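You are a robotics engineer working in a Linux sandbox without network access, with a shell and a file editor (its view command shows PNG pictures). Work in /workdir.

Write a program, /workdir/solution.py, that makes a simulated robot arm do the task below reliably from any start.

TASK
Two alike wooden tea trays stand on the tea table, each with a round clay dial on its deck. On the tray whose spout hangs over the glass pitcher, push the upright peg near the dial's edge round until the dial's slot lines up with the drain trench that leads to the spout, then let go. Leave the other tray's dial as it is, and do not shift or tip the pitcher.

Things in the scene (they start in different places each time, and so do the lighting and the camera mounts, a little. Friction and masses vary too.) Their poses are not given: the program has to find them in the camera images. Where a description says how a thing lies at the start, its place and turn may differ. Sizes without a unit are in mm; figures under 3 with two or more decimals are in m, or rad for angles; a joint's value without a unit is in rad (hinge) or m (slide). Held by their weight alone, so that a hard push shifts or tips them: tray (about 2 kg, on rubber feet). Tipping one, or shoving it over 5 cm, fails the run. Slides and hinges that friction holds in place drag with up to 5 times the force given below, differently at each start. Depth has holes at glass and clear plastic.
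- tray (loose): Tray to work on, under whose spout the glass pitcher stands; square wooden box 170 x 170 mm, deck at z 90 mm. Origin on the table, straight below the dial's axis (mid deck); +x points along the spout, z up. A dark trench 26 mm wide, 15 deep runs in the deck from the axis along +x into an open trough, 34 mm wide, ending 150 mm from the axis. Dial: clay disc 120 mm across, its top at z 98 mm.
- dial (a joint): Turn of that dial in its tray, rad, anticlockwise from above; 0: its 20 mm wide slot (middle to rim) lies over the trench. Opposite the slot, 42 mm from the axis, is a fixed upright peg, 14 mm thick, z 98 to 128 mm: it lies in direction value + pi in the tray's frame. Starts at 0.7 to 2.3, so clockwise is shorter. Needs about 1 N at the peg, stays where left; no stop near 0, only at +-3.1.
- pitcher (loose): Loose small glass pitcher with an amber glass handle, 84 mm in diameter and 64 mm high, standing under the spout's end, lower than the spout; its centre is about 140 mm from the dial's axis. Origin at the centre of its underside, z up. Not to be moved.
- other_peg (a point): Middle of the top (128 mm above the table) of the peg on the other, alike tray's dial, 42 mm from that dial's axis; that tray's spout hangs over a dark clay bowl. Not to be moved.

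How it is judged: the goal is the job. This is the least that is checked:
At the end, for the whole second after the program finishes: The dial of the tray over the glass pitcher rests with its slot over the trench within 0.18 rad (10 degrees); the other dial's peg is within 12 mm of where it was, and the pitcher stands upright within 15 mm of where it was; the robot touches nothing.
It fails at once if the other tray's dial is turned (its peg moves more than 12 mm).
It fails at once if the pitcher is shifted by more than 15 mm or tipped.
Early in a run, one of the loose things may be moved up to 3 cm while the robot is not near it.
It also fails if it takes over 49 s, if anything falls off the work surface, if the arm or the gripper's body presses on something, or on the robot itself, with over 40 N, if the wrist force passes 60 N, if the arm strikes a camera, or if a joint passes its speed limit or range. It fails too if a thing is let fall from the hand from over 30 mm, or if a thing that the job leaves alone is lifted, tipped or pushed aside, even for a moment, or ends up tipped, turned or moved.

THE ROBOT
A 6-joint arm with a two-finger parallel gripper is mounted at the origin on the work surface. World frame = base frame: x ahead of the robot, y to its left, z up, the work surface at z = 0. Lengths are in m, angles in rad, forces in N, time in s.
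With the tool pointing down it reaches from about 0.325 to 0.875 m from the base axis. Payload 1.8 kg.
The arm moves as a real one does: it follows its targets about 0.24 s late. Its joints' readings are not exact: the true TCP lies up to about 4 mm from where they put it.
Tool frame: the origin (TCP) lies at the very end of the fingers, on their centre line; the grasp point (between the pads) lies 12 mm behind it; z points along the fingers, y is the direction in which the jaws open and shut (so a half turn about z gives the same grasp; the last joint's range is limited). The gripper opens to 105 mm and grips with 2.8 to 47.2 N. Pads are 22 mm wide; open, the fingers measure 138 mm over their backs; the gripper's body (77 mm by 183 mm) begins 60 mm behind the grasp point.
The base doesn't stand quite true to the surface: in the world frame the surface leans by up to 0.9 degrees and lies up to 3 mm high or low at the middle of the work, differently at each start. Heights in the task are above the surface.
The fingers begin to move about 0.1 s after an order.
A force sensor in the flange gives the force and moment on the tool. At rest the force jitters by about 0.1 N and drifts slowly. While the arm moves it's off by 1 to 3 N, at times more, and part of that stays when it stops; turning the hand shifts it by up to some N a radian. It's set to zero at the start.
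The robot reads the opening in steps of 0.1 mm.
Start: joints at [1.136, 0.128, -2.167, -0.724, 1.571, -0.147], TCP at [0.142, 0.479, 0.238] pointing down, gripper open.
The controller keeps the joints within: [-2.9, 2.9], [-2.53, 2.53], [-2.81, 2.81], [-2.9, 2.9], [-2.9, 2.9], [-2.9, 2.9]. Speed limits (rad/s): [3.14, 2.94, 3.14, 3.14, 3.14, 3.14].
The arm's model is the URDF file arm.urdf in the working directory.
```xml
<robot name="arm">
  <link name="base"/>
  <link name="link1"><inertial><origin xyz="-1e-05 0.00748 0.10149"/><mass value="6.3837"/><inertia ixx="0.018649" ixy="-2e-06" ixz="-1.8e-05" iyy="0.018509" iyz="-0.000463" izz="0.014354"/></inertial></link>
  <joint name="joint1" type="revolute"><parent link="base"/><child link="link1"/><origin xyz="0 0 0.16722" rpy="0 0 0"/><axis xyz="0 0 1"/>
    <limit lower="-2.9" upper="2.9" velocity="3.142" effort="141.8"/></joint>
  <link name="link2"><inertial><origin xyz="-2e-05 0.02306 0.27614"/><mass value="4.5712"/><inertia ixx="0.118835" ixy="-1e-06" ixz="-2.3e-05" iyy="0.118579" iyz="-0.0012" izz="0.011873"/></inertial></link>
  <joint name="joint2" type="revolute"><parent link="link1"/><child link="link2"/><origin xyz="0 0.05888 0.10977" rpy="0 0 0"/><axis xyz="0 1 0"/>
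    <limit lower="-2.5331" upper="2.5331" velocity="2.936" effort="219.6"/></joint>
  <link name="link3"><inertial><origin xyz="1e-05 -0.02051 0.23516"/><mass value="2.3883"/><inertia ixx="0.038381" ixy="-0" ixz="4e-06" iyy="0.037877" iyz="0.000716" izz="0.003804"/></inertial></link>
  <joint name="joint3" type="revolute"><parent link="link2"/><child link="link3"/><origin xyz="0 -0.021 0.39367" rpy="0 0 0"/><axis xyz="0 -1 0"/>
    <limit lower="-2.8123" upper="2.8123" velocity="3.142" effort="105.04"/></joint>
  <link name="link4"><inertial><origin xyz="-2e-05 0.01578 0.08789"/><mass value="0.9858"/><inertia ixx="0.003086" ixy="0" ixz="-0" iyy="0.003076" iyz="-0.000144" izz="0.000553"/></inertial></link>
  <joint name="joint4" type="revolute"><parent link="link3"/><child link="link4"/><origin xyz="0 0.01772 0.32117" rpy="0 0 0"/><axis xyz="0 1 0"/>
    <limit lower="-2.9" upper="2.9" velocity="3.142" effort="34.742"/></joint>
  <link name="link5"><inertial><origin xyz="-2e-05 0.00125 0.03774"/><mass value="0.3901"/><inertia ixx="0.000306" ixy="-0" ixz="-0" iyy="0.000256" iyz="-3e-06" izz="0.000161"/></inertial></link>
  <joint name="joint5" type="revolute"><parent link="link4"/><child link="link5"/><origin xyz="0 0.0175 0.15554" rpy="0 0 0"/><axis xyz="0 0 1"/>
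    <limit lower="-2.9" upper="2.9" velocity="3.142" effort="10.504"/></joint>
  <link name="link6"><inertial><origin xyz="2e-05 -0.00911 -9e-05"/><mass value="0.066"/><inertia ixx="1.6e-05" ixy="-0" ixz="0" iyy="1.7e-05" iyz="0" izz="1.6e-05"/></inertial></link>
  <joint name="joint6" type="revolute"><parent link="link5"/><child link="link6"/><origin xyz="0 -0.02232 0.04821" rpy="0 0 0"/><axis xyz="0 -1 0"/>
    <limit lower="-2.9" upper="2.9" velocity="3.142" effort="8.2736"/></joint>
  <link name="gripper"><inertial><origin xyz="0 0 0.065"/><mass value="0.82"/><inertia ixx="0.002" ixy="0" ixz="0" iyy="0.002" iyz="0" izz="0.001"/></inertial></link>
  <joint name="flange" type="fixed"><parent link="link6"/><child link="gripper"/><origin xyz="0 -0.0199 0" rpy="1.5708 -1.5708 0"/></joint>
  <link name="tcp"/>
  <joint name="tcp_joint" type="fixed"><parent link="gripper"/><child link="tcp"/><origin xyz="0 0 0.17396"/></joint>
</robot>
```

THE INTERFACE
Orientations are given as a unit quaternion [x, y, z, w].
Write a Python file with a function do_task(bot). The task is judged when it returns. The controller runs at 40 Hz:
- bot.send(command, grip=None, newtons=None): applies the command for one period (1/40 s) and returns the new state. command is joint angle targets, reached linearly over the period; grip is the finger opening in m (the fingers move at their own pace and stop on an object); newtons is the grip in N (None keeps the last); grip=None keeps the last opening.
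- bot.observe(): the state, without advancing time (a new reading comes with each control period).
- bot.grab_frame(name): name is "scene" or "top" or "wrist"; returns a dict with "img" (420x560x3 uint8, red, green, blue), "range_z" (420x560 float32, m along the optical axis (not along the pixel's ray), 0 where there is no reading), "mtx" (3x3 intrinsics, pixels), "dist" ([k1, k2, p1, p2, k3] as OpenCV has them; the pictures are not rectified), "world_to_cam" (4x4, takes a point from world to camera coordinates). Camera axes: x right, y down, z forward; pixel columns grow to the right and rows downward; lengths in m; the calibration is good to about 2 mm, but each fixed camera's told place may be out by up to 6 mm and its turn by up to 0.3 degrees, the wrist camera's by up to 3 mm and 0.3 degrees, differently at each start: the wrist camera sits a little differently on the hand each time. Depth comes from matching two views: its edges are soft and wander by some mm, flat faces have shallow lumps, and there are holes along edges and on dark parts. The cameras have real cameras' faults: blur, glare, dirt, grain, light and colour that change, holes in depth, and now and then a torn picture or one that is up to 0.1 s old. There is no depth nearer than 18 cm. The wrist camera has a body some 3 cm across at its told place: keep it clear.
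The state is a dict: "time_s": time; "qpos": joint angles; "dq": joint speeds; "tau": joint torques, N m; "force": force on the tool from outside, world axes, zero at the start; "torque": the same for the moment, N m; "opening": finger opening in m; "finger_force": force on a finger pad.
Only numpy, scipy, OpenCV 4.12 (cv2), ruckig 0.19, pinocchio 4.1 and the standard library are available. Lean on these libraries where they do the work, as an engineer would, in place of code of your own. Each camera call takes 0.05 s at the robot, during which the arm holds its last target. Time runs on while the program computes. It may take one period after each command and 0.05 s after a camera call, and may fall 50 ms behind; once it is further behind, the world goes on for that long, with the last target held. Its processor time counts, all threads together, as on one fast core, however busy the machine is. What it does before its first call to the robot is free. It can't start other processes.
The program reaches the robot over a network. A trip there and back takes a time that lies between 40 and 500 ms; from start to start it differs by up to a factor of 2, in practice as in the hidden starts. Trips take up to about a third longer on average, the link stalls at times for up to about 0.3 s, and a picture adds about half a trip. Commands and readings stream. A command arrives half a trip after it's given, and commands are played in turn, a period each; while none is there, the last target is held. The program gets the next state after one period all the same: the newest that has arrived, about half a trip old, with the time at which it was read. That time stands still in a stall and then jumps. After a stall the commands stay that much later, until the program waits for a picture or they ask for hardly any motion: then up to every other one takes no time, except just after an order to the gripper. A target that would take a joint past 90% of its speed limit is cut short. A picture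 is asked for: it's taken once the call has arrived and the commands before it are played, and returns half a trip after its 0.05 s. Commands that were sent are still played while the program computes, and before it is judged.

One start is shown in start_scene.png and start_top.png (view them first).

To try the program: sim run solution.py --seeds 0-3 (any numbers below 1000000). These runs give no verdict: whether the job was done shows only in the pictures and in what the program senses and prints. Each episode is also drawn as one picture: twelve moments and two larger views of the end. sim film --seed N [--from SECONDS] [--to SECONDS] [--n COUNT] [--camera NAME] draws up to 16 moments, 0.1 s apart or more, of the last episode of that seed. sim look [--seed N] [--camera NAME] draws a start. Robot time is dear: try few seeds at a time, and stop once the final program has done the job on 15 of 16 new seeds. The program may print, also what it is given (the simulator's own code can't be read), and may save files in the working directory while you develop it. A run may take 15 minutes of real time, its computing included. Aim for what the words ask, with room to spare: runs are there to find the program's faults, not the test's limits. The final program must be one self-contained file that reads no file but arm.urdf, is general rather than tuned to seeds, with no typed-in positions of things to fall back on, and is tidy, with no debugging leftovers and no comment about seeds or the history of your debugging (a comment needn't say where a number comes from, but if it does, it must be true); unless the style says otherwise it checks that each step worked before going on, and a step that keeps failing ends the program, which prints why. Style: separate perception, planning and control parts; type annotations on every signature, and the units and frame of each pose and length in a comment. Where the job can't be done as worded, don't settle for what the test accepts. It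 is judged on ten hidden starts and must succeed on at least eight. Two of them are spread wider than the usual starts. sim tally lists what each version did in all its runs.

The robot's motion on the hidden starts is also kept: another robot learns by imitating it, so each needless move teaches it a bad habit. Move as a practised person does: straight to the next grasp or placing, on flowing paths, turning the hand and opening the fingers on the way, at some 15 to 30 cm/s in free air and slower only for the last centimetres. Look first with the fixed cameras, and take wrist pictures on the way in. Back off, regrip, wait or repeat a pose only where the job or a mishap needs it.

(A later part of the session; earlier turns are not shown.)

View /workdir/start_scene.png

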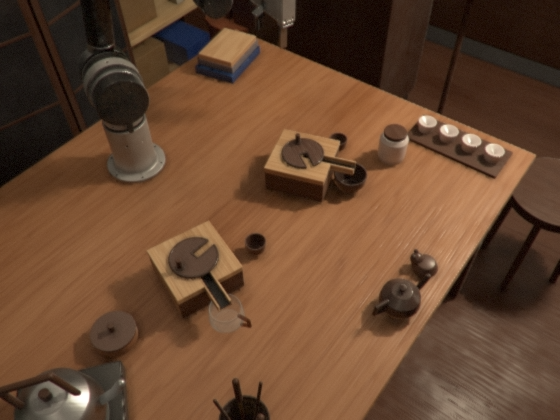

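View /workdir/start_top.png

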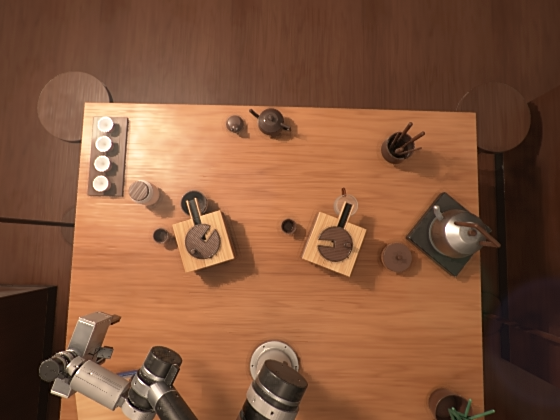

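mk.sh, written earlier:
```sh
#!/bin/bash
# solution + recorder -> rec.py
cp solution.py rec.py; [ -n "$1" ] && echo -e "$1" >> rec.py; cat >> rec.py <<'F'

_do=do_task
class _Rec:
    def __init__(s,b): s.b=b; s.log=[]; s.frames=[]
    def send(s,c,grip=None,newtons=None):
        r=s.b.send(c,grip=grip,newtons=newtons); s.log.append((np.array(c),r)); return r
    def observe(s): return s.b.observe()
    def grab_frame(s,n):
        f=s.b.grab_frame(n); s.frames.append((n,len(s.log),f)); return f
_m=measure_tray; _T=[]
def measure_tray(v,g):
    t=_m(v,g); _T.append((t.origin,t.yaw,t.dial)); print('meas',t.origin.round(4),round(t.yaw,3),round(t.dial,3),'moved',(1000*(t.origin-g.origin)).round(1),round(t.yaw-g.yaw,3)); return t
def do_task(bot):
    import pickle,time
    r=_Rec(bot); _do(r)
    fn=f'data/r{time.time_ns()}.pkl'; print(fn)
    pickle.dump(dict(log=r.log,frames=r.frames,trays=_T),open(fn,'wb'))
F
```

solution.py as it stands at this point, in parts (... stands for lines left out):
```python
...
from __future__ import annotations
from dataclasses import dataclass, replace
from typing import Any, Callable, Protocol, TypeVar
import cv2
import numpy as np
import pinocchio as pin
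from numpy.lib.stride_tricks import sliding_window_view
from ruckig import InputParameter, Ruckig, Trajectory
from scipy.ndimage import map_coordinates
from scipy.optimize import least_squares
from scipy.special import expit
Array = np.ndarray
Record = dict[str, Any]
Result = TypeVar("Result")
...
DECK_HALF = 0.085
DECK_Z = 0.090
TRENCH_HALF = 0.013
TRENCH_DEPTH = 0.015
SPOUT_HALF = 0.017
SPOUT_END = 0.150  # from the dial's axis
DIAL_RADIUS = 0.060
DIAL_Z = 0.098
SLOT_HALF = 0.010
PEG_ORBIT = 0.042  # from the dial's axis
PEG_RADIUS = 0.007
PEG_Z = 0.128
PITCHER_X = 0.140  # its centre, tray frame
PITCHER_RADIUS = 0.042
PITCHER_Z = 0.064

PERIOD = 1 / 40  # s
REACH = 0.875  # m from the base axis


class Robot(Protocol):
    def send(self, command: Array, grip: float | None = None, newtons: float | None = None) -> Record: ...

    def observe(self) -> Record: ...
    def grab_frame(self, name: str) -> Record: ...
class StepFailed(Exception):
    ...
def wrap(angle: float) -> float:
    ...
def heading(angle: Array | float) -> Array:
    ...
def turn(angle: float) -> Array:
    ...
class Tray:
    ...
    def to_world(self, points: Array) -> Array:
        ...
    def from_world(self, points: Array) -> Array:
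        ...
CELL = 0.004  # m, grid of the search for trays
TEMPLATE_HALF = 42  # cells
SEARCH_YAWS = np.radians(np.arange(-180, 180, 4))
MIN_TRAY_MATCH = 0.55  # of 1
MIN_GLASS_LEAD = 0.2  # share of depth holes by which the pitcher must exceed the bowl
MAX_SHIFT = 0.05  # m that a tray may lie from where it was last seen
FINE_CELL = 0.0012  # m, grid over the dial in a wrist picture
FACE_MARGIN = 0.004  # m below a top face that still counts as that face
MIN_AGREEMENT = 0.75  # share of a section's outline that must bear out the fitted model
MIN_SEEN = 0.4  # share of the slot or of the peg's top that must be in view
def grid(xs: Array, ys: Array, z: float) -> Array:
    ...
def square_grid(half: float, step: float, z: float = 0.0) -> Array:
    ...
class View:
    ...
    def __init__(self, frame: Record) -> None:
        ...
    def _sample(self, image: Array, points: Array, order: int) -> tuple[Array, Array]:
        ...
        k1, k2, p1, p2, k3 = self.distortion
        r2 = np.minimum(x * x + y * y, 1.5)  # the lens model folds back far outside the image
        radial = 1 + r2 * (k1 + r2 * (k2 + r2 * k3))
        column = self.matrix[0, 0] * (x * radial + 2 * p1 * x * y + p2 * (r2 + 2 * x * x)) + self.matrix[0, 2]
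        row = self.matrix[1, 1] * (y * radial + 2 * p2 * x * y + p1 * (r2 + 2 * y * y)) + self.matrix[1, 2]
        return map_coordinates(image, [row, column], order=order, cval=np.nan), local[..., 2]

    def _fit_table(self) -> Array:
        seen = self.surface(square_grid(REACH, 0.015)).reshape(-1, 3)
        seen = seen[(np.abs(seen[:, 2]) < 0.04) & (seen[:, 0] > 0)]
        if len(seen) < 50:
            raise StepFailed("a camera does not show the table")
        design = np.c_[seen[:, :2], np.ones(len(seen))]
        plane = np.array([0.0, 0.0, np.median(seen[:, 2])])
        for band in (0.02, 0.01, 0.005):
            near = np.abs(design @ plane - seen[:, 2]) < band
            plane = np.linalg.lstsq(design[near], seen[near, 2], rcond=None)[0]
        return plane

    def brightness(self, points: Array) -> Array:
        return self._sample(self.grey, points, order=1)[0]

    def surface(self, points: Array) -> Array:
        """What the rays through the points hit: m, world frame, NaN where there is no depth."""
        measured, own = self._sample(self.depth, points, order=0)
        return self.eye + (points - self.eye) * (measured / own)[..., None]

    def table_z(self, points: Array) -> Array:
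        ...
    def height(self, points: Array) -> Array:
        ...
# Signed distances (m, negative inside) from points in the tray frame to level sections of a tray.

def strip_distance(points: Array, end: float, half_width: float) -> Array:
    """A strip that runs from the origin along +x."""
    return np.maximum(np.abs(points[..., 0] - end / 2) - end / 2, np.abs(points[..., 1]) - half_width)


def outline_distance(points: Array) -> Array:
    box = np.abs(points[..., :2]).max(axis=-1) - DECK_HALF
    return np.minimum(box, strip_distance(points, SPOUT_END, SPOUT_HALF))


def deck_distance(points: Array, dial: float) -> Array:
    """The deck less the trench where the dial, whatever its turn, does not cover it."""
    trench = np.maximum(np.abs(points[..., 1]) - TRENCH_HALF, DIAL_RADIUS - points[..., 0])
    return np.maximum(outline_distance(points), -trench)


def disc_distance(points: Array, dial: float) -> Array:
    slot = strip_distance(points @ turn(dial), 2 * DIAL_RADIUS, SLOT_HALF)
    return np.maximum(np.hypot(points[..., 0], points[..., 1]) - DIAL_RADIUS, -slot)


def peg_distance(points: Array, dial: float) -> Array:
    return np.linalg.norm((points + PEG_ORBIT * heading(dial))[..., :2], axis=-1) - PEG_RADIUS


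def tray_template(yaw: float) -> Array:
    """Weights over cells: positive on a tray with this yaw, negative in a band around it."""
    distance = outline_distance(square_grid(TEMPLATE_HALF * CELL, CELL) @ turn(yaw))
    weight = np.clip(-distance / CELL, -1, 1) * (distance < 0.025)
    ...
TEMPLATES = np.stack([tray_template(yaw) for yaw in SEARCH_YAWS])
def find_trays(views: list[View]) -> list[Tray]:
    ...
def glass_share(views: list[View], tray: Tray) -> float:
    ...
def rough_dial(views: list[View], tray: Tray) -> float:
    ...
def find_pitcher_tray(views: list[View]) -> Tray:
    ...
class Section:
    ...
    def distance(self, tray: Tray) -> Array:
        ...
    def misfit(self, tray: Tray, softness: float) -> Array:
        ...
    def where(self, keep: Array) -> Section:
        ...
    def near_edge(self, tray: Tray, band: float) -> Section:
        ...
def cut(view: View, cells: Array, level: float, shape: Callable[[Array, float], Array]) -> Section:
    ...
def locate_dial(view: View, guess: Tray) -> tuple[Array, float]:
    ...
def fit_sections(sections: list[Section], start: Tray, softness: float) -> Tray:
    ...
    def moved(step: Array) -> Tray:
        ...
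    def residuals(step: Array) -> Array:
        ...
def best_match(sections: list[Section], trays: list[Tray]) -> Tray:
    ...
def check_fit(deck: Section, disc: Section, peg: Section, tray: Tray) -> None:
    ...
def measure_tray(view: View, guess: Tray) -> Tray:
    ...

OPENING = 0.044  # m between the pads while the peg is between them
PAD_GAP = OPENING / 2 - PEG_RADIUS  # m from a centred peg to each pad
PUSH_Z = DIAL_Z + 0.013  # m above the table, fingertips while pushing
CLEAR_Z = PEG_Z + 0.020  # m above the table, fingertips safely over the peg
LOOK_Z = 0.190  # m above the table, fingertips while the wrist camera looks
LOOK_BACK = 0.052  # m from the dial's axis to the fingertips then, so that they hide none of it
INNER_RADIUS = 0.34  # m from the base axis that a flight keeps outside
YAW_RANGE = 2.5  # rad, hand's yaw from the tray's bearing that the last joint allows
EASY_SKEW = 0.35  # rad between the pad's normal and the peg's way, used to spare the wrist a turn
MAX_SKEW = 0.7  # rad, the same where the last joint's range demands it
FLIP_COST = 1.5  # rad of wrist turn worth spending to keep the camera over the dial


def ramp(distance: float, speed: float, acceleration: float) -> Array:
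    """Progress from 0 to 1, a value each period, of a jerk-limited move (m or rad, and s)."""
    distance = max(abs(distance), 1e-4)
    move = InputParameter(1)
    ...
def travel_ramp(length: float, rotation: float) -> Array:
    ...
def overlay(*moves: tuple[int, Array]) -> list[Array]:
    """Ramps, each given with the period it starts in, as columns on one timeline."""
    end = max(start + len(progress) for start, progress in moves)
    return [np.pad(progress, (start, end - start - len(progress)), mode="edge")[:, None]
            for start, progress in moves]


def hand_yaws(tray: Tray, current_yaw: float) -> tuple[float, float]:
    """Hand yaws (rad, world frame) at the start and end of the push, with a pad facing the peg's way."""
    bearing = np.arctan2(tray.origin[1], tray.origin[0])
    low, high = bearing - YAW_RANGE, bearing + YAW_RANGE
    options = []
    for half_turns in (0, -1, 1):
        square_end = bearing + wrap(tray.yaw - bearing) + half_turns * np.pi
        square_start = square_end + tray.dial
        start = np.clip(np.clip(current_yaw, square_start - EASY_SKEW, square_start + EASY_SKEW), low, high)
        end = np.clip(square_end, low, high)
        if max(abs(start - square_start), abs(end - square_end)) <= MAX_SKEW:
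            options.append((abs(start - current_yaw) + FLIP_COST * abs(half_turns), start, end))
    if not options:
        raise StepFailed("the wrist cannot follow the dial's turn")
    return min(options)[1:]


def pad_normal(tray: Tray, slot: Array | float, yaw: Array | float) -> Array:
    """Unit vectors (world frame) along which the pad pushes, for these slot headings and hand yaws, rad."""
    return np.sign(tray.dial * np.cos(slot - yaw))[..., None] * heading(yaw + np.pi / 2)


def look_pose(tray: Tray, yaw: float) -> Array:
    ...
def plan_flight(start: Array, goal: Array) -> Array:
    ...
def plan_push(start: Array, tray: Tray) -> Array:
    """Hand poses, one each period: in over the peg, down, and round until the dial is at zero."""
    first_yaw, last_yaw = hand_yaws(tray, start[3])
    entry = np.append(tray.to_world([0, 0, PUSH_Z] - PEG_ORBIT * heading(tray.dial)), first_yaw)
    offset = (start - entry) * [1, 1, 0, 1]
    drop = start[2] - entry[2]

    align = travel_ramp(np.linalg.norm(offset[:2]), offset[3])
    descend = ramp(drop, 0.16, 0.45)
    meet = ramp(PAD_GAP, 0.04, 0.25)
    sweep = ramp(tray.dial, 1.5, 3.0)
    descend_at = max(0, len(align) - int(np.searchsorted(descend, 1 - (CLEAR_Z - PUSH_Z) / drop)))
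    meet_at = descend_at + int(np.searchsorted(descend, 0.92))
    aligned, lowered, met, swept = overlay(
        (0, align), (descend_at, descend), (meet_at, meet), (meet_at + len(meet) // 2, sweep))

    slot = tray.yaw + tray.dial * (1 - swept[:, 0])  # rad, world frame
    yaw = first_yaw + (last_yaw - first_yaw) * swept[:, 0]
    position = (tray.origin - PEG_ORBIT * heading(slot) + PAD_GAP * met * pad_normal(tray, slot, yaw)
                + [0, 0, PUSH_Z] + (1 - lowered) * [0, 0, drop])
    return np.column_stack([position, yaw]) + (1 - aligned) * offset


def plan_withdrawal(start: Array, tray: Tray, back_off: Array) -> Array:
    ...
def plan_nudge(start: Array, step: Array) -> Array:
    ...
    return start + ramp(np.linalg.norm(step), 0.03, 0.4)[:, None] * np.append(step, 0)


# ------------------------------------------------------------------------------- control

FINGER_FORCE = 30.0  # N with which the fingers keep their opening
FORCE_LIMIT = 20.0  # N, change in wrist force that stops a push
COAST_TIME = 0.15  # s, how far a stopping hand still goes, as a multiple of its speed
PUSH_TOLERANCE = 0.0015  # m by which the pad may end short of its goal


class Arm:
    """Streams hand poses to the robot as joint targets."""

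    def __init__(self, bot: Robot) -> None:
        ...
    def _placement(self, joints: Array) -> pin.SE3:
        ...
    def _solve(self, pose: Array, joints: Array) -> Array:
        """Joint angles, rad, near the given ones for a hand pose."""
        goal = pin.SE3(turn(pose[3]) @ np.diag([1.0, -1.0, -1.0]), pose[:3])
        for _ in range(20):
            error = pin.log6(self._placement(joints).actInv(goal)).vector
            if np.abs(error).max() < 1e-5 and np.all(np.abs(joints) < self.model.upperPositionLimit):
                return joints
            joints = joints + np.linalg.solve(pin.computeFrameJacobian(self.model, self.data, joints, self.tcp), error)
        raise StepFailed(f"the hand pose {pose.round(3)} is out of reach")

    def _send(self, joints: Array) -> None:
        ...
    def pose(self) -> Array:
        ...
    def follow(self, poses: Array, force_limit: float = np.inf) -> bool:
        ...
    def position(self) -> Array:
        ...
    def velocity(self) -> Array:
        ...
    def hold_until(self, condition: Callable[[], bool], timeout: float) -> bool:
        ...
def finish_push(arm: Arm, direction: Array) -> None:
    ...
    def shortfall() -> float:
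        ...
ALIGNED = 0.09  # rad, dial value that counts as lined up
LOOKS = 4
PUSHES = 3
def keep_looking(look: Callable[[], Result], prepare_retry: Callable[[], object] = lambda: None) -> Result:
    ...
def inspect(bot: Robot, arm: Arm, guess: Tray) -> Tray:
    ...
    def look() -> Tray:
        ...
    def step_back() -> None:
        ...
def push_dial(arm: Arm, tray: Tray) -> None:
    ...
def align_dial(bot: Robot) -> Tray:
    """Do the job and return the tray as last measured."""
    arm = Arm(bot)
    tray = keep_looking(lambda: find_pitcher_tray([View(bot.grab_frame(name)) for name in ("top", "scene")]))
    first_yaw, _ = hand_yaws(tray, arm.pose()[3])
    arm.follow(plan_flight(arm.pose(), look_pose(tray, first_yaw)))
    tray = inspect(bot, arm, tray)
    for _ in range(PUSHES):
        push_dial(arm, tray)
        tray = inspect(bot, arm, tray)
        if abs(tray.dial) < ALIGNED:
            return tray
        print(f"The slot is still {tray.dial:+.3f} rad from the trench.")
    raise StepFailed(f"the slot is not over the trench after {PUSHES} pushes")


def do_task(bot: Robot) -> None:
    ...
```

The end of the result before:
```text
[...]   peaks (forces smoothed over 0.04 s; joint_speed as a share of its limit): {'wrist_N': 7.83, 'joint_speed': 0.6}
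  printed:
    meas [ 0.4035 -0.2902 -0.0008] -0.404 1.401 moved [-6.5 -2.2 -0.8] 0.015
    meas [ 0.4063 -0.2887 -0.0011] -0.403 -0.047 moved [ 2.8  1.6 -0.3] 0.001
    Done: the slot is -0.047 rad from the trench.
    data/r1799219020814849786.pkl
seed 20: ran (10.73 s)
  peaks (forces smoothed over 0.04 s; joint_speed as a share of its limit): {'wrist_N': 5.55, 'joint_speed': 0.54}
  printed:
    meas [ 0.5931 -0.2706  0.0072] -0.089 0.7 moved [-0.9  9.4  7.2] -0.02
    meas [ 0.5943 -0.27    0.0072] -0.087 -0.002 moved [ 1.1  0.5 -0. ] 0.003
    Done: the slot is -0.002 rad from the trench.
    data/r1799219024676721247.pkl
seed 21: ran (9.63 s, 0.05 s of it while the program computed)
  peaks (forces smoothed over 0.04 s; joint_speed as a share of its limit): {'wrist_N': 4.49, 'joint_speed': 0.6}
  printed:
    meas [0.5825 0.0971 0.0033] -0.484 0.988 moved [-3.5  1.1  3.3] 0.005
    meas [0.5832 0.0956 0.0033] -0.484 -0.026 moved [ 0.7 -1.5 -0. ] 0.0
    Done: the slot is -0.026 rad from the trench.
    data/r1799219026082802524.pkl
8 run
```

```bash
cd /workdir; python3 - <<'E'
s=open('solution.py').read()
def rep(a,b):
    global s
    assert s.count(a)==1,a
    s=s.replace(a,b)
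rep("np.clip(np.clip(current_yaw, square_start - EASY_SKEW, square_start + EASY_SKEW), low, high)","np.clip(square_start, low, high)")
rep("EASY_SKEW = 0.35  # rad between the pad's normal and the peg's way, used to spare the wrist a turn\n","")
rep("MAX_SKEW = 0.7  # rad, the same where the last joint's range demands it","MAX_SKEW = 0.7  # rad between the pad's normal and the peg's way, where that range demands it")
rep("FLIP_COST = 1.5 ","FLIP_COST = 2.0 ")
rep("ramp(tray.dial, 1.5, 3.0)","ramp(tray.dial, 1.1, 2.5)")
open('solution.py','w').write(s)
E
./mk.sh; sim run rec.py --seeds 15,17,18,19 | grep -v drawn
```

```text
seed 15: ran (10.37 s, 0.17 s of it while the program computed)
  peaks (forces smoothed over 0.04 s; joint_speed as a share of its limit): {'wrist_N': 6.95, 'joint_speed': 0.38}
  printed:
    meas [0.5171 0.1797 0.002 ] -0.1 1.058 moved [-4.9  7.7  2. ] 0.04
    meas [0.5206 0.1812 0.002 ] -0.103 -0.038 moved [ 3.5  1.6 -0. ] -0.004
    Done: the slot is -0.038 rad from the trench.
    data/r1799219071073321276.pkl
seed 17: ran (11.32 s, 0.38 s of it while the program computed)
  peaks (forces smoothed over 0.04 s; joint_speed as a share of its limit): {'wrist_N': 5.69, 'joint_speed': 0.38}
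  printed:
    meas [0.5284 0.1844 0.0066] 0.067 1.663 moved [2.4 4.4 6.6] -0.003
    meas [0.5312 0.1835 0.0066] 0.07 -0.048 moved [ 2.8 -0.9  0. ] 0.003
    Done: the slot is -0.048 rad from the trench.
    data/r1799219068813633329.pkl
seed 18: ran (11.46 s)
  peaks (forces smoothed over 0.04 s; joint_speed as a share of its limit): {'wrist_N': 6.06, 'joint_speed': 0.39}
  printed:
    meas [ 0.345  -0.2691  0.004 ] -0.945 1.77 moved [-5.  -1.1  4. ] -0.037
    meas [ 0.3457 -0.2671  0.0041] -0.943 0.048 moved [0.8 2.  0.1] 0.002
    Done: the slot is +0.048 rad from the trench.
    data/r1799219073567255027.pkl
seed 19: ran (11.06 s)
  peaks (forces smoothed over 0.04 s; joint_speed as a share of its limit): {'wrist_N': 7.22, 'joint_speed': 0.38}
  printed:
    meas [ 0.4038 -0.2898 -0.0012] -0.405 1.393 moved [-6.2 -1.8 -1.2] 0.014
    meas [ 0.4063 -0.2887 -0.0011] -0.4 -0.053 moved [2.5 1.1 0.1] 0.004
    Done: the slot is -0.053 rad from the trench.
    data/r1799219072943769840.pkl
4 run
```

```bash
cd /workdir; cat > t5.py <<'E'
from solution import *
q0=np.array([1.136,0.128,-2.167,-0.724,1.571,-0.147])
class B:
    def __init__(s): s.q=[q0]
    def observe(s): return dict(qpos=s.q[-1],force=np.zeros(3),dq=np.zeros(6))
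    def send(s,c,grip=None,newtons=None): s.q.append(c); return s.observe()
rng=np.random.default_rng(1); bad=0; R=[]
for i in range(400):
    r=rng.uniform(.37,.78); b=rng.uniform(-.85,.85); t=Tray(r*heading(b),wrap(b+rng.uniform(-1.7,1.7)),rng.uniform(.5,2.6))
    bot=B(); a=Arm(bot)
    try:
        y,_=hand_yaws(t,a.pose()[3]); a.follow(plan_flight(a.pose(),look_pose(t,y)))
        t2=Tray(t.origin+rng.uniform(-.02,.02,3)*[1,1,0],t.yaw+rng.normal()*.03,t.dial+rng.normal()*.1)
        y2=hand_yaws(t2,y)[0]
        P=plan_push(a.pose(),t2); assert np.abs(P[0]-a.pose()).max()<1e-3,(P[0],a.pose())
        import solution; solution.push_dial(a,t2)
    except StepFailed as e: bad+=1; print(r,b,t.yaw-b,t.dial,e); continue
    q=np.array(bot.q); R.append([*np.abs(np.diff(q,axis=0)).max(0)*40,np.abs(q[:,5]).max(),np.abs(q[:,2]).max(),abs(wrap(y-t.yaw-t.dial))>1.5,abs(y2-y)>1.5])
print(bad,np.max(R,0).round(2),np.mean(R,0).round(2))
E
python3 t5.py
./mk.sh 'FLIP_COST=-4.0\n_h=hand_yaws'; sim run rec.py --seeds 13 | grep -v "^1 run"
./mk.sh '_p=push_dial;_n=[0.35,-0.35,0]\ndef push_dial(a,t):\n    e=_n.pop(0); _p(a,Tray(t.origin,t.yaw+e,t.dial-e))\n_c=check_fit;_k=[1]\ndef check_fit(*a):\n    if _k: _k.pop(); raise StepFailed("forced")\n    _c(*a)'; sim run rec.py --seeds 17
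./mk.sh '_p=push_dial;_n=[3.5,20,20]\ndef push_dial(a,t):\n    global FORCE_LIMIT\n    FORCE_LIMIT=_n.pop(0); _p(a,t)'; sim run rec.py --seeds 19
```

```text
0.38389582271176753 -0.5324507450985254 0.5939439444782431 1.6981856557002464 the hand pose [ 0.277 -0.195  0.111  0.774] is out of reach
0.37827008460453915 -0.5695103224875709 -0.642707369121681 1.6172232509574933 the hand pose [ 0.273 -0.202  0.111  0.43 ] is out of reach
0.376307571689719 -0.3353981522859355 0.8565587605285083 0.8391227283955158 the hand pose [ 0.312 -0.133  0.111  0.889] is out of reach
0.38899943836303696 -0.45600381709751736 0.19612110895792312 1.3897285484345714 the hand pose [ 0.294 -0.169  0.111  0.117] is out of reach
0.374992478485547 0.679723916899991 -1.585770326626565 1.160631540057572 the hand pose [0.257 0.218 0.116 0.268] is out of reach
0.38456150559864666 0.28663011562575746 -0.5945463144056425 2.3475859148082114 the hand pose [0.335 0.051 0.111 1.478] is out of reach
0.37203901006783957 -0.5127930334338476 -0.23888117277784982 1.0548944202003017 the hand pose [ 0.29  -0.176  0.111 -0.026] is out of reach
0.3757927418173977 -0.6973905326246341 0.24243560302743816 0.5829402165024139 the hand pose [ 0.258 -0.22   0.111  0.108] is out of reach
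0.3866222639427915 -0.11458223746226581 -1.3532753359130096 1.3519642628615909 the hand pose [ 0.33  -0.055  0.12  -0.123] is out of reach
0.37217201584614973 0.8120356822580271 -1.540896833735212 2.3074600261503635 the hand pose [0.25  0.229 0.111 1.3  ] is out of reach
10 [0.89 1.05 1.06 1.33 0.01 2.13 2.76 2.81 1.   1.  ] [0.74 0.55 0.56 0.64 0.01 1.21 1.76 2.47 0.09 0.02]
seed 13: ran (11.51 s)
  peaks (forces smoothed over 0.04 s; joint_speed as a share of its limit): {'wrist_N': 3.87, 'joint_speed': 0.32}
  printed:
    meas [ 0.6303 -0.1738  0.002 ] -0.076 0.896 moved [-3.7  2.2  2. ] -0.006
    meas [ 0.6307 -0.1734  0.0016] -0.074 -0.023 moved [ 0.4  0.4 -0.4] 0.002
    Done: the slot is -0.023 rad from the trench.
    data/r1799219118079228798.pkl
seed 13 drawn, picture: /workdir/pics/film_37_13.png
seed 17: ran (20.97 s, 0.05 s of it while the program computed)
  peaks (forces smoothed over 0.04 s; joint_speed as a share of its limit): {'wrist_N': 5.61, 'joint_speed': 0.38}
  printed:
    Looking again: forced.
    meas [0.5285 0.1842 0.0065] 0.068 1.659 moved [2.5 4.2 6.5] -0.002
    meas [0.5307 0.1842 0.0066] 0.068 0.297 moved [ 2.2 -0.1  0.1] 0.0
    The slot is still +0.297 rad from the trench.
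    meas [0.5314 0.183  0.0065] 0.068 -0.391 moved [ 0.7 -1.1 -0.1] -0.0
    The slot is still -0.391 rad from the trench.
    meas [0.5311 0.1837 0.0066] 0.067 -0.027 moved [-0.3  0.6  0.1] -0.0
    Done: the slot is -0.027 rad from the trench.
    data/r1799219143030729383.pkl
seed 17 drawn, picture: /workdir/pics/film_38_17.png
1 run
seed 19: ran (13.97 s)
  peaks (forces smoothed over 0.04 s; joint_speed as a share of its limit): {'wrist_N': 7.22, 'joint_speed': 0.38}
  printed:
    meas [ 0.4038 -0.2898 -0.0012] -0.405 1.393 moved [-6.2 -1.8 -1.2] 0.014
    The push met too much force and was broken off.
    meas [ 0.4037 -0.2897 -0.0011] -0.406 1.222 moved [-0.1  0.1  0.1] -0.001
    The slot is still +1.222 rad from the trench.
    meas [ 0.4064 -0.2886 -0.0012] -0.404 -0.002 moved [ 2.7  1.1 -0.1] 0.002
    Done: the slot is -0.002 rad from the trench.
    data/r1799219158908212965.pkl
seed 19 drawn, picture: /workdir/pics/film_39_19.png
1 run
```

```bash
cd /workdir; python3 - <<'E'
s=open('solution.py').read()
def rep(a,b):
    global s
    assert s.count(a)==1,a
    s=s.replace(a,b)
def between(a,b,new):
    global s
    i=s.index(a); j=s.index(b,i); s=s[:i]+new+s[j:]
between("MAX_SKEW = 0.7","\n\n\ndef ramp","""PLANNED_SKEW = 0.5  # rad between the pad's normal and the peg's way, where that range demands it
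MAX_SKEW = 0.85  # rad, the same with room for what the wrist camera corrects""")
between("def hand_yaws","def pad_normal",'''def hand_yaws(tray: Tray, max_skew: float) -> list[tuple[float, float]]:
    """Ways to hold a pad against the peg, as hand yaws (rad, world frame) at the push's start and end.

    The way that keeps the wrist camera over the dial comes first, if the last joint allows it.
    """
    bearing = np.arctan2(tray.origin[1], tray.origin[0])
    options = []
    for half_turns in (0, -1, 1):
        square = bearing + wrap(tray.yaw - bearing) + half_turns * np.pi + np.array([tray.dial, 0.0])
        allowed = np.clip(square, bearing - YAW_RANGE, bearing + YAW_RANGE)
        if np.abs(allowed - square).max() <= max_skew:
            options.append((float(allowed[0]), float(allowed[1])))
    if not options:
        raise StepFailed("the wrist cannot follow the dial's turn")
    return options


''')
rep("hand_yaws(tray, start[3])","min(hand_yaws(tray, MAX_SKEW), key=lambda yaws: abs(yaws[0] - start[3]))")
rep("first_yaw, _ = hand_yaws(tray, arm.pose()[3])","first_yaw, _ = hand_yaws(tray, PLANNED_SKEW)[0]")
rep('''        goal = pin.SE3(turn(pose[3]) @ np.diag([1.0, -1.0, -1.0]), pose[:3])
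''','''        lean = LEAN_RATE * max(0.0, UPRIGHT_RADIUS - np.hypot(pose[0], pose[1]))
        leaning = pin.exp3(lean * heading(np.arctan2(pose[1], pose[0]) + np.pi / 2))
        goal = pin.SE3(leaning @ turn(pose[3]) @ np.diag([1.0, -1.0, -1.0]), pose[:3])
''')
rep("COAST_TIME =","UPRIGHT_RADIUS = 0.36  # m from the base axis inside which the hand leans, or the elbow would fold shut\nLEAN_RATE = 4.0  # rad of lean for each m further in\nCOAST_TIME =")
rep("INNER_RADIUS = 0.34","INNER_RADIUS = 0.36")
open('solution.py','w').write(s)
s=open('t5.py').read()
s=s.replace("y,_=hand_yaws(t,a.pose()[3])","y,_=hand_yaws(t,PLANNED_SKEW)[0]").replace("y2=hand_yaws(t2,y)[0]","y2=min(hand_yaws(t2,MAX_SKEW),key=lambda o:abs(o[0]-y))[0]").replace("assert np.abs(P[0]-a.pose()).max()<1e-3","assert np.abs(P[0]-a.pose()).max()<5e-3").replace("uniform(.37","uniform(.35")
open('t5.py','w').write(s)
E
python3 t5.py; ./mk.sh 'YAW_RANGE=1.6\nUPRIGHT_RADIUS=0.46'; sim run rec.py --seeds 12
```

```text
0 [0.85 0.97 1.05 1.95 0.18 2.17 2.78 2.75 1.   0.  ] [0.73 0.57 0.53 0.69 0.02 1.2  1.72 2.48 0.11 0.  ]
seed 12: ran (1.93 s)
  peaks (forces smoothed over 0.04 s; joint_speed as a share of its limit): {'wrist_N': 0.01, 'joint_speed': 0.0}
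  printed:
    Stopped: the wrist cannot follow the dial's turn.
    data/r1799219206943652341.pkl
1 run
```

```bash
cd /workdir; ./mk.sh 'YAW_RANGE=1.62\nPLANNED_SKEW=0.7\nUPRIGHT_RADIUS=0.46'; sim run rec.py --seeds 12; cat solution.py | sed -n '225,560p'
```

```text
seed 12: ran (10.94 s)
  peaks (forces smoothed over 0.04 s; joint_speed as a share of its limit): {'wrist_N': 6.55, 'joint_speed': 0.33}
  printed:
    meas [0.4567 0.1269 0.0043] 0.185 2.128 moved [-9.3  2.9  4.3] 0.046
    meas [0.4602 0.1279 0.0041] 0.189 -0.071 moved [ 3.4  1.  -0.2] 0.003
    Done: the slot is -0.071 rad from the trench.
    data/r1799219232725600346.pkl
seed 12 drawn, picture: /workdir/pics/film_41_12.png
1 run
        any_yaw[np.linalg.norm(cells - cells[i, j], axis=-1) < 2 * DECK_HALF] = -1
        nearby = windows[i:i + 2 * slack + 1, j:j + 2 * slack + 1]
        scores = np.tensordot(nearby, TEMPLATES, axes=([2, 3], [1, 2]))
        di, dj, k = np.unravel_index(scores.argmax(), scores.shape)
        origin = cells[i, j] + [(di - slack) * CELL, (dj - slack) * CELL, -DECK_Z]
        matches.append((scores.max(), Tray(origin, SEARCH_YAWS[k])))
    matches.sort(key=lambda match: -match[0])
    if matches[1][0] < MIN_TRAY_MATCH:
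        raise StepFailed("the fixed cameras do not show two trays")
    return [tray for _, tray in matches[:2]]


def glass_share(views: list[View], tray: Tray) -> float:
    """Share of depth holes in the most glass-like pitcher-sized disc near the spout's end."""
    disc = square_grid(PITCHER_RADIUS, CELL).reshape(-1, 3)
    disc = disc[np.linalg.norm(disc, axis=1) < PITCHER_RADIUS]
    centres = square_grid(0.03, 0.01, 0.75 * PITCHER_Z).reshape(-1, 1, 3) + [PITCHER_X, 0, 0]
    points = centres + disc
    exposed = outline_distance(points) > 0
    holes = np.mean([np.isnan(view.height(tray.to_world(points))) for view in views], axis=0)
    return float(((holes * exposed).sum(axis=1) / exposed.sum(axis=1)).max())


def rough_dial(views: list[View], tray: Tray) -> float:
    """The dial's value, rad, from the bright deck in its slot and the height of its peg."""
    slot = np.linspace(0.3, 0.85, 10)[:, None, None] * DIAL_RADIUS * heading(SEARCH_YAWS) + [0, 0, DIAL_Z]
    peg = -PEG_ORBIT * heading(SEARCH_YAWS) + square_grid(CELL, CELL, PEG_Z - 0.008).reshape(-1, 1, 3)
    score = np.zeros(len(SEARCH_YAWS))
    for view in views:
        for cue in (np.nan_to_num(view.brightness(tray.to_world(slot))).mean(axis=0),
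                    np.nan_to_num(view.height(tray.to_world(peg)), nan=DIAL_Z).mean(axis=0)):
            score += (cue - cue.mean()) / (cue.std() + 1e-9)
    return float(SEARCH_YAWS[score.argmax()])


def find_pitcher_tray(views: list[View]) -> Tray:
    """The tray over the glass pitcher, roughly, from the fixed cameras."""
    trays = find_trays(views)
    shares = [glass_share(views, tray) for tray in trays]
    if abs(shares[0] - shares[1]) < MIN_GLASS_LEAD:
        raise StepFailed("the pitcher cannot be told from the bowl")
    tray = trays[int(np.argmax(shares))]
    return replace(tray, dial=rough_dial(views, tray))


@dataclass(frozen=True)
class Section:
    """A level cut through the scene, and the shape that a tray has in that cut."""

    points: Array  # (n, 3), m, world frame
    solid: Array  # (n,), whether the camera saw something at or above the cut
    shape: Callable[[Array, float], Array]

    def distance(self, tray: Tray) -> Array:
        return self.shape(tray.from_world(self.points), tray.dial)

    def misfit(self, tray: Tray, softness: float) -> Array:
        """Model less measurement at each point, with the model's edge blurred by softness, m."""
        return expit(-self.distance(tray) / softness) - self.solid

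    def where(self, keep: Array) -> Section:
        return Section(self.points[keep], self.solid[keep], self.shape)

    def near_edge(self, tray: Tray, band: float) -> Section:
        """The part within band, m, of the model's edge."""
        return self.where(np.abs(self.distance(tray)) < band)


def cut(view: View, cells: Array, level: float, shape: Callable[[Array, float], Array]) -> Section:
    """The section of a top face at level, m above the table, over the cells (m, world frame)."""
    points = cells.reshape(-1, 3).copy()
    points[:, 2] = view.table_z(points) + level
    height = view.height(points)
    known = np.isfinite(height)
    return Section(points[known], height[known] > level - FACE_MARGIN, shape)


def locate_dial(view: View, guess: Tray) -> tuple[Array, float]:
    """The tray's origin (m, world frame) to about 2 mm, and the wrist depth's height error, m."""
    step = 0.002
    cells = square_grid(DIAL_RADIUS + MAX_SHIFT + 0.01, step, DIAL_Z) + guess.origin
    height = view.height(cells)
    errors = np.arange(-0.005, 0.005, 0.0005)
    support = [sum(np.count_nonzero(np.abs(height - level - error) < 0.0015) for level in (DECK_Z, DIAL_Z))
               for error in errors]
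    error = errors[np.argmax(support)]
    raised = np.nan_to_num(np.sign(height - error - (DECK_Z + DIAL_Z) / 2))
    radius = np.linalg.norm(square_grid(DIAL_RADIUS + 0.01, step), axis=-1)
    disc = np.sign(DIAL_RADIUS - radius) * (radius < DIAL_RADIUS + 0.01)
    match = cv2.filter2D(raised, -1, disc, borderType=cv2.BORDER_CONSTANT)
    centre = cells[np.unravel_index(match.argmax(), match.shape)]
    return np.array([centre[0], centre[1], view.table_z(centre) + error]), float(error)


def fit_sections(sections: list[Section], start: Tray, softness: float) -> Tray:
    """Least-squares place, yaw and dial value near start; softness in m."""
    edges = [section.near_edge(start, 4 * softness) for section in sections]

    def moved(step: Array) -> Tray:
        return Tray(start.origin + [step[0], step[1], 0], start.yaw + step[2], wrap(start.dial + step[3]))

    def residuals(step: Array) -> Array:
        return np.concatenate([edge.misfit(moved(step), softness) for edge in edges])

    return moved(least_squares(residuals, np.zeros(4), x_scale=[1, 1, 15, 25], ftol=1e-4, max_nfev=12).x)


def best_match(sections: list[Section], trays: list[Tray]) -> Tray:
    """The candidate that the sections contradict least."""
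    thinned = [section.where(np.arange(0, len(section.solid), 5)) for section in sections]
    return min(trays, key=lambda tray: sum(np.abs(part.misfit(tray, 0.001)).sum() for part in thinned))


def check_fit(deck: Section, disc: Section, peg: Section, tray: Tray) -> None:
    """Fail unless the outlines bear out the fit and the slot or the peg is really seen."""
    for section in (deck, disc):
        misfit = section.near_edge(tray, 0.005).misfit(tray, 0.0007)
        if len(misfit) < 200 or np.mean(np.abs(misfit) < 0.5) < MIN_AGREEMENT:
            raise StepFailed("what the wrist camera shows does not fit a tray")
    on_dial = np.linalg.norm(tray.from_world(disc.points)[:, :2], axis=1) < DIAL_RADIUS - 0.003
    slot_area = np.count_nonzero(~disc.solid & on_dial & (disc.distance(tray) > 0)) * FINE_CELL ** 2
    peg_area = np.count_nonzero(peg.solid & (peg.distance(tray) < 0)) * FINE_CELL ** 2
    if max(slot_area / (2 * SLOT_HALF * DIAL_RADIUS), peg_area / (np.pi * PEG_RADIUS ** 2)) < MIN_SEEN:
        raise StepFailed("the wrist camera shows neither the slot nor the peg")


def measure_tray(view: View, guess: Tray) -> Tray:
    """The tray and its dial, closely, from the wrist camera's depth."""
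    origin, error = locate_dial(view, guess)
    dial_cells = square_grid(DIAL_RADIUS + 0.01, FINE_CELL) + origin
    deck = cut(view, square_grid(SPOUT_END, 0.002) + origin, DECK_Z + error, deck_distance)
    disc = cut(view, dial_cells, DIAL_Z + error, disc_distance)
    peg = cut(view, dial_cells, PEG_Z + error, peg_distance)
    tray = best_match([deck], [Tray(origin, guess.yaw + change) for change in np.linspace(-0.6, 0.6, 13)])
    tray = best_match([disc, peg], [replace(tray, dial=dial) for dial in SEARCH_YAWS[::2]])
    for softness in (0.003, 0.0015, 0.0007):
        tray = fit_sections([deck, disc, peg], tray, softness)
    check_fit(deck, disc, peg, tray)
    return tray


# ------------------------------------------------------------------------------ planning

OPENING = 0.044  # m between the pads while the peg is between them
PAD_GAP = OPENING / 2 - PEG_RADIUS  # m from a centred peg to each pad
PUSH_Z = DIAL_Z + 0.013  # m above the table, fingertips while pushing
CLEAR_Z = PEG_Z + 0.020  # m above the table, fingertips safely over the peg
LOOK_Z = 0.190  # m above the table, fingertips while the wrist camera looks
LOOK_BACK = 0.052  # m from the dial's axis to the fingertips then, so that they hide none of it
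INNER_RADIUS = 0.36  # m from the base axis that a flight keeps outside
YAW_RANGE = 2.5  # rad, hand's yaw from the tray's bearing that the last joint allows
PLANNED_SKEW = 0.5  # rad between the pad's normal and the peg's way, where that range demands it
MAX_SKEW = 0.85  # rad, the same with room for what the wrist camera corrects


def ramp(distance: float, speed: float, acceleration: float) -> Array:
    """Progress from 0 to 1, a value each period, of a jerk-limited move (m or rad, and s)."""
    distance = max(abs(distance), 1e-4)
    move = InputParameter(1)
    move.current_position, move.target_position = [0.0], [distance]
    move.max_velocity, move.max_acceleration, move.max_jerk = [speed], [acceleration], [6 * acceleration]
    trajectory = Trajectory(1)
    Ruckig(1).calculate(move, trajectory)
    times = np.linspace(0, trajectory.duration, int(np.ceil(trajectory.duration / PERIOD)) + 1)
    return np.array([trajectory.at_time(time)[0][0] for time in times]) / distance


def travel_ramp(length: float, rotation: float) -> Array:
    """Ramp for a free move over length, m, that turns the hand by rotation, rad."""
    return max(ramp(length, 0.30, 0.7), ramp(rotation, 1.6, 4.0), key=len)


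def overlay(*moves: tuple[int, Array]) -> list[Array]:
    """Ramps, each given with the period it starts in, as columns on one timeline."""
    end = max(start + len(progress) for start, progress in moves)
    return [np.pad(progress, (start, end - start - len(progress)), mode="edge")[:, None]
            for start, progress in moves]


def hand_yaws(tray: Tray, max_skew: float) -> list[tuple[float, float]]:
    """Ways to hold a pad against the peg, as hand yaws (rad, world frame) at the push's start and end.

    The way that keeps the wrist camera over the dial comes first, if the last joint allows it.
    """
    bearing = np.arctan2(tray.origin[1], tray.origin[0])
    options = []
    for half_turns in (0, -1, 1):
        square = bearing + wrap(tray.yaw - bearing) + half_turns * np.pi + np.array([tray.dial, 0.0])
        allowed = np.clip(square, bearing - YAW_RANGE, bearing + YAW_RANGE)
        if np.abs(allowed - square).max() <= max_skew:
            options.append((float(allowed[0]), float(allowed[1])))
    if not options:
        raise StepFailed("the wrist cannot follow the dial's turn")
    return options


def pad_normal(tray: Tray, slot: Array | float, yaw: Array | float) -> Array:
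    """Unit vectors (world frame) along which the pad pushes, for these slot headings and hand yaws, rad."""
    return np.sign(tray.dial * np.cos(slot - yaw))[..., None] * heading(yaw + np.pi / 2)


def look_pose(tray: Tray, yaw: float) -> Array:
    """Hand pose with this yaw that puts the wrist camera over the dial."""
    return np.append(tray.origin - LOOK_BACK * heading(yaw) + [0, 0, LOOK_Z], yaw)


def plan_flight(start: Array, goal: Array) -> Array:
    """Hand poses, one each period, on a line bowed only as far as the arm's inner reach demands."""
    share = np.linspace(0, 1, 200)
    line = start + share[:, None] * (goal - start)
    radii = np.hypot(line[:, 0], line[:, 1])
    bearings = np.arctan2(line[:, 1], line[:, 0])
    arc = line.copy()
    arc[:, :2] = (np.interp(share, [0, 1], radii[[0, -1]])[:, None]
                  * heading(np.interp(share, [0, 1], bearings[[0, -1]]))[:, :2])
    for bow in np.linspace(0, 1, 21):
        path = line + bow * (arc - line)
        if np.hypot(path[:, 0], path[:, 1]).min() >= INNER_RADIUS:
            break
    along = np.append(0, np.cumsum(np.linalg.norm(np.diff(path[:, :3], axis=0), axis=1)))
    progress = travel_ramp(along[-1], goal[3] - start[3])
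    return np.column_stack([np.interp(progress * along[-1], along, column) for column in path.T])


def plan_push(start: Array, tray: Tray) -> Array:
    """Hand poses, one each period: in over the peg, down, and round until the dial is at zero."""
    first_yaw, last_yaw = min(hand_yaws(tray, MAX_SKEW), key=lambda yaws: abs(yaws[0] - start[3]))
    entry = np.append(tray.to_world([0, 0, PUSH_Z] - PEG_ORBIT * heading(tray.dial)), first_yaw)
    offset = (start - entry) * [1, 1, 0, 1]
    drop = start[2] - entry[2]

    align = travel_ramp(np.linalg.norm(offset[:2]), offset[3])
    descend = ramp(drop, 0.16, 0.45)
    meet = ramp(PAD_GAP, 0.04, 0.25)
    sweep = ramp(tray.dial, 1.1, 2.5)
    descend_at = max(0, len(align) - int(np.searchsorted(descend, 1 - (CLEAR_Z - PUSH_Z) / drop)))
    meet_at = descend_at + int(np.searchsorted(descend, 0.92))
    aligned, lowered, met, swept = overlay(
        (0, align), (descend_at, descend), (meet_at, meet), (meet_at + len(meet) // 2, sweep))

    slot = tray.yaw + tray.dial * (1 - swept[:, 0])  # rad, world frame
    yaw = first_yaw + (last_yaw - first_yaw) * swept[:, 0]
    position = (tray.origin - PEG_ORBIT * heading(slot) + PAD_GAP * met * pad_normal(tray, slot, yaw)
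                + [0, 0, PUSH_Z] + (1 - lowered) * [0, 0, drop])
    return np.column_stack([position, yaw]) + (1 - aligned) * offset


def plan_withdrawal(start: Array, tray: Tray, back_off: Array) -> Array:
    """Hand poses, one each period: off the peg by back_off (m, world frame) and up to look again."""
    goal = look_pose(tray, start[3])
    release_step = np.append(back_off, 0)
    rise_step = (goal - start) * [0, 0, 1, 0]
    cross_step = goal - start - release_step - rise_step
    release = ramp(np.linalg.norm(back_off), 0.06, 0.4)
    rise = ramp(rise_step[2], 0.2, 0.6)
    rise_at = len(release) // 4
    clear_at = rise_at + int(np.searchsorted(rise * rise_step[2], tray.origin[2] + CLEAR_Z - start[2]))
    released, risen, crossed = overlay(
        (0, release), (rise_at, rise), (clear_at, travel_ramp(np.linalg.norm(cross_step), 0.0)))
    return start + released * release_step + risen * rise_step + crossed * cross_step


def plan_nudge(start: Array, step: Array) -> Array:
    """Hand poses, one each period, for a slow, short step (m, world frame)."""
    return start + ramp(np.linalg.norm(step), 0.03, 0.4)[:, None] * np.append(step, 0)


# ------------------------------------------------------------------------------- control

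FINGER_FORCE = 30.0  # N with which the fingers keep their opening
FORCE_LIMIT = 20.0  # N, change in wrist force that stops a push
UPRIGHT_RADIUS = 0.36  # m from the base axis inside which the hand leans, or the elbow would fold shut
LEAN_RATE = 4.0  # rad of lean for each m further in
COAST_TIME = 0.15  # s, how far a stopping hand still goes, as a multiple of its speed
PUSH_TOLERANCE = 0.0015  # m by which the pad may end short of its goal


class Arm:
    """Streams hand poses to the robot as joint targets."""

    def __init__(self, bot: Robot) -> None:
        self.model = pin.buildModelFromUrdf("arm.urdf")
        self.data = self.model.createData()
        self.tcp = self.model.getFrameId("tcp")
        self.bot = bot
        self.state = bot.observe()
        self.target = np.array(self.state["qpos"])  # rad, joint targets last sent

    def _placement(self, joints: Array) -> pin.SE3:
        """The tool frame in the world frame."""
        pin.framesForwardKinematics(self.model, self.data, joints)
        return self.data.oMf[self.tcp].copy()

    def _solve(self, pose: Array, joints: Array) -> Array:
        """Joint angles, rad, near the given ones for a hand pose."""
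        lean = LEAN_RATE * max(0.0, UPRIGHT_RADIUS - np.hypot(pose[0], pose[1]))
        leaning = pin.exp3(lean * heading(np.arctan2(pose[1], pose[0]) + np.pi / 2))
        goal = pin.SE3(leaning @ turn(pose[3]) @ np.diag([1.0, -1.0, -1.0]), pose[:3])
        for _ in range(20):
            error = pin.log6(self._placement(joints).actInv(goal)).vector
            if np.abs(error).max() < 1e-5 and np.all(np.abs(joints) < self.model.upperPositionLimit):
                return joints
            joints = joints + np.linalg.solve(pin.computeFrameJacobian(self.model, self.data, joints, self.tcp), error)
        raise StepFailed(f"the hand pose {pose.round(3)} is out of reach")

    def _send(self, joints: Array) -> None:
        self.target = joints
        self.state = self.bot.send(joints, grip=OPENING, newtons=FINGER_FORCE)

    def pose(self) -> Array:
        """The hand pose last commanded; pointing down, only the first and last joints set its yaw."""
        return np.append(self._placement(self.target).translation, self.target[0] - self.target[5])

    def follow(self, poses: Array, force_limit: float = np.inf) -> bool:
        """Play hand poses, one each period; False if the force, N, rose past the limit and stopped it."""
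        path = [self.target]
        for pose in poses[1:]:
            path.append(self._solve(pose, path[-1]))
        rest_force = np.array(self.state["force"])
        for joints in path[1:]:
            self._send(joints)
            if np.linalg.norm(self.state["force"] - rest_force) > force_limit:
                self._send(np.array(self.state["qpos"]))
                return False
        return True

    def position(self) -> Array:
        """The TCP as last read: m, world frame."""
        return self._placement(np.array(self.state["qpos"])).translation

    def velocity(self) -> Array:
        """The TCP's velocity as last read: m/s, world frame."""
        jacobian = pin.computeFrameJacobian(
            self.model, self.data, np.array(self.state["qpos"]), self.tcp, pin.LOCAL_WORLD_ALIGNED)
        return jacobian[:3] @ self.state["dq"]
```

```bash
cd /workdir; python3 - <<'E'
s=open('solution.py').read()
def rep(a,b):
    global s
    assert s.count(a)==1,a
    s=s.replace(a,b)
rep('''    exposed = outline_distance(points) > 0
    holes = np.mean([np.isnan(view.height(tray.to_world(points))) for view in views], axis=0)
    return float(((holes * exposed).sum(axis=1) / exposed.sum(axis=1)).max())
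''','''    exposed = outline_distance(points) > 0
    heights = np.stack([view.height(tray.to_world(points)) for view in views])
    in_picture = np.stack([np.isfinite(view.brightness(tray.to_world(points))) for view in views])
    visible = exposed & in_picture & ~(heights > PITCHER_Z)
    holes = visible & np.isnan(heights)
    return float((holes.sum(axis=(0, 2)) / np.maximum(visible.sum(axis=(0, 2)), len(disc) / 2)).max())
''')
rep("    return float(SEARCH_YAWS[score.argmax()])","    plausible = (SEARCH_YAWS > DIAL_START[0] - 0.5) & (SEARCH_YAWS < DIAL_START[1] + 0.5)\n    return float(SEARCH_YAWS[plausible][score[plausible].argmax()])")
rep("\nPERIOD = 1 / 40","\nDIAL_START = (0.7, 2.3)  # rad, range of the dial's value at the start\nPERIOD = 1 / 40")
rep('''                self._send(np.array(self.state["qpos"]))
''','''                for eased in np.linspace(joints, self.state["qpos"], 12)[1:]:
                    self._send(eased)
''')
rep("# s, how far a stopping hand still goes, as a multiple of its speed","# s; a stopping hand still goes its speed times this")
rep('''    """The deck less the trench where the dial, whatever its turn, does not cover it."""''','''    """The deck, less the part of the trench that lies outside the dial."""''')
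rep('''def disc_distance(points: Array, dial: float) -> Array:
''','''def disc_distance(points: Array, dial: float) -> Array:
    """The dial's disc, less its slot, at this dial value, rad."""
''')
rep('''def peg_distance(points: Array, dial: float) -> Array:
''','''def peg_distance(points: Array, dial: float) -> Array:
    """The peg at this dial value, rad."""
''')
rep('''def outline_distance(points: Array) -> Array:
''','''def outline_distance(points: Array) -> Array:
    """The box together with its spout."""
''')
rep('''    def brightness(self, points: Array) -> Array:
''','''    def brightness(self, points: Array) -> Array:
        """Grey value where each point appears, NaN outside the picture."""
''')
rep('''    def _fit_table(self) -> Array:
''','''    def _fit_table(self) -> Array:
        """The plane through what lies near z = 0 ahead of the robot."""
''')
open('solution.py','w').write(s)
E
python3 - <<'E'
import pickle,glob
from solution import *
S=[]
for fn in sorted(glob.glob('data/*.pkl')):
    d=pickle.load(open(fn,'rb'))
    V=[View(d[n]) for n in('top','scene')] if 'top' in d else [View(f[2]) for f in d['frames'][:2]]
    S.append(sorted(glass_share(V,t) for t in find_trays(V))); t=find_pitcher_tray(V)
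print(np.min(S,0),np.max(S,0))
E
python3 t5.py; sim run solution.py --seeds 100-107
```

```text
[0.14876033 0.90677966] [0.36893204 0.98792271]
0 [0.85 0.97 1.05 1.95 0.18 2.17 2.78 2.75 1.   0.  ] [0.73 0.57 0.53 0.69 0.02 1.2  1.72 2.48 0.11 0.  ]
seed 100: ran (10.42 s, 0.15 s of it while the program computed)
  peaks (forces smoothed over 0.04 s; joint_speed as a share of its limit): {'wrist_N': 3.32, 'joint_speed': 0.51}
  printed:
    Done: the slot is -0.032 rad from the trench.
seed 101: ran (12.26 s, 0.17 s of it while the program computed)
  peaks (forces smoothed over 0.04 s; joint_speed as a share of its limit): {'wrist_N': 6.87, 'joint_speed': 0.37}
  printed:
    Done: the slot is -0.016 rad from the trench.
seed 102: ran (9.61 s, 0.38 s of it while the program computed)
  peaks (forces smoothed over 0.04 s; joint_speed as a share of its limit): {'wrist_N': 6.21, 'joint_speed': 0.38}
  printed:
    Done: the slot is -0.003 rad from the trench.
seed 103: ran (11.5 s, 0.52 s of it while the program computed)
  peaks (forces smoothed over 0.04 s; joint_speed as a share of its limit): {'wrist_N': 7.73, 'joint_speed': 0.34}
  printed:
    Done: the slot is +0.026 rad from the trench.
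seed 104: ran (9.79 s)
  peaks (forces smoothed over 0.04 s; joint_speed as a share of its limit): {'wrist_N': 2.44, 'joint_speed': 0.37}
  printed:
    Done: the slot is -0.021 rad from the trench.
seed 105: ran (9.68 s, 0.16 s of it while the program computed)
  peaks (forces smoothed over 0.04 s; joint_speed as a share of its limit): {'wrist_N': 4.34, 'joint_speed': 0.38}
  printed:
    Done: the slot is -0.014 rad from the trench.
seed 106: ran (11.72 s, 0.06 s of it while the program computed)
  peaks (forces smoothed over 0.04 s; joint_speed as a share of its limit): {'wrist_N': 6.71, 'joint_speed': 0.38}
  printed:
    Done: the slot is -0.011 rad from the trench.
seed 107: ran (9.78 s)
  peaks (forces smoothed over 0.04 s; joint_speed as a share of its limit): {'wrist_N': 3.25, 'joint_speed': 0.38}
  printed:
    Done: the slot is -0.019 rad from the trench.
seed 100 drawn, picture: /workdir/pics/film_49_100.png
seed 101 drawn, picture: /workdir/pics/film_49_101.png
seed 102 drawn, picture: /workdir/pics/film_49_102.png
seed 103 drawn, picture: /workdir/pics/film_49_103.png
seed 104 drawn, picture: /workdir/pics/film_49_104.png
seed 105 drawn, picture: /workdir/pics/film_49_105.png
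seed 106 drawn, picture: /workdir/pics/film_49_106.png
seed 107 drawn, picture: /workdir/pics/film_49_107.png
8 run
```

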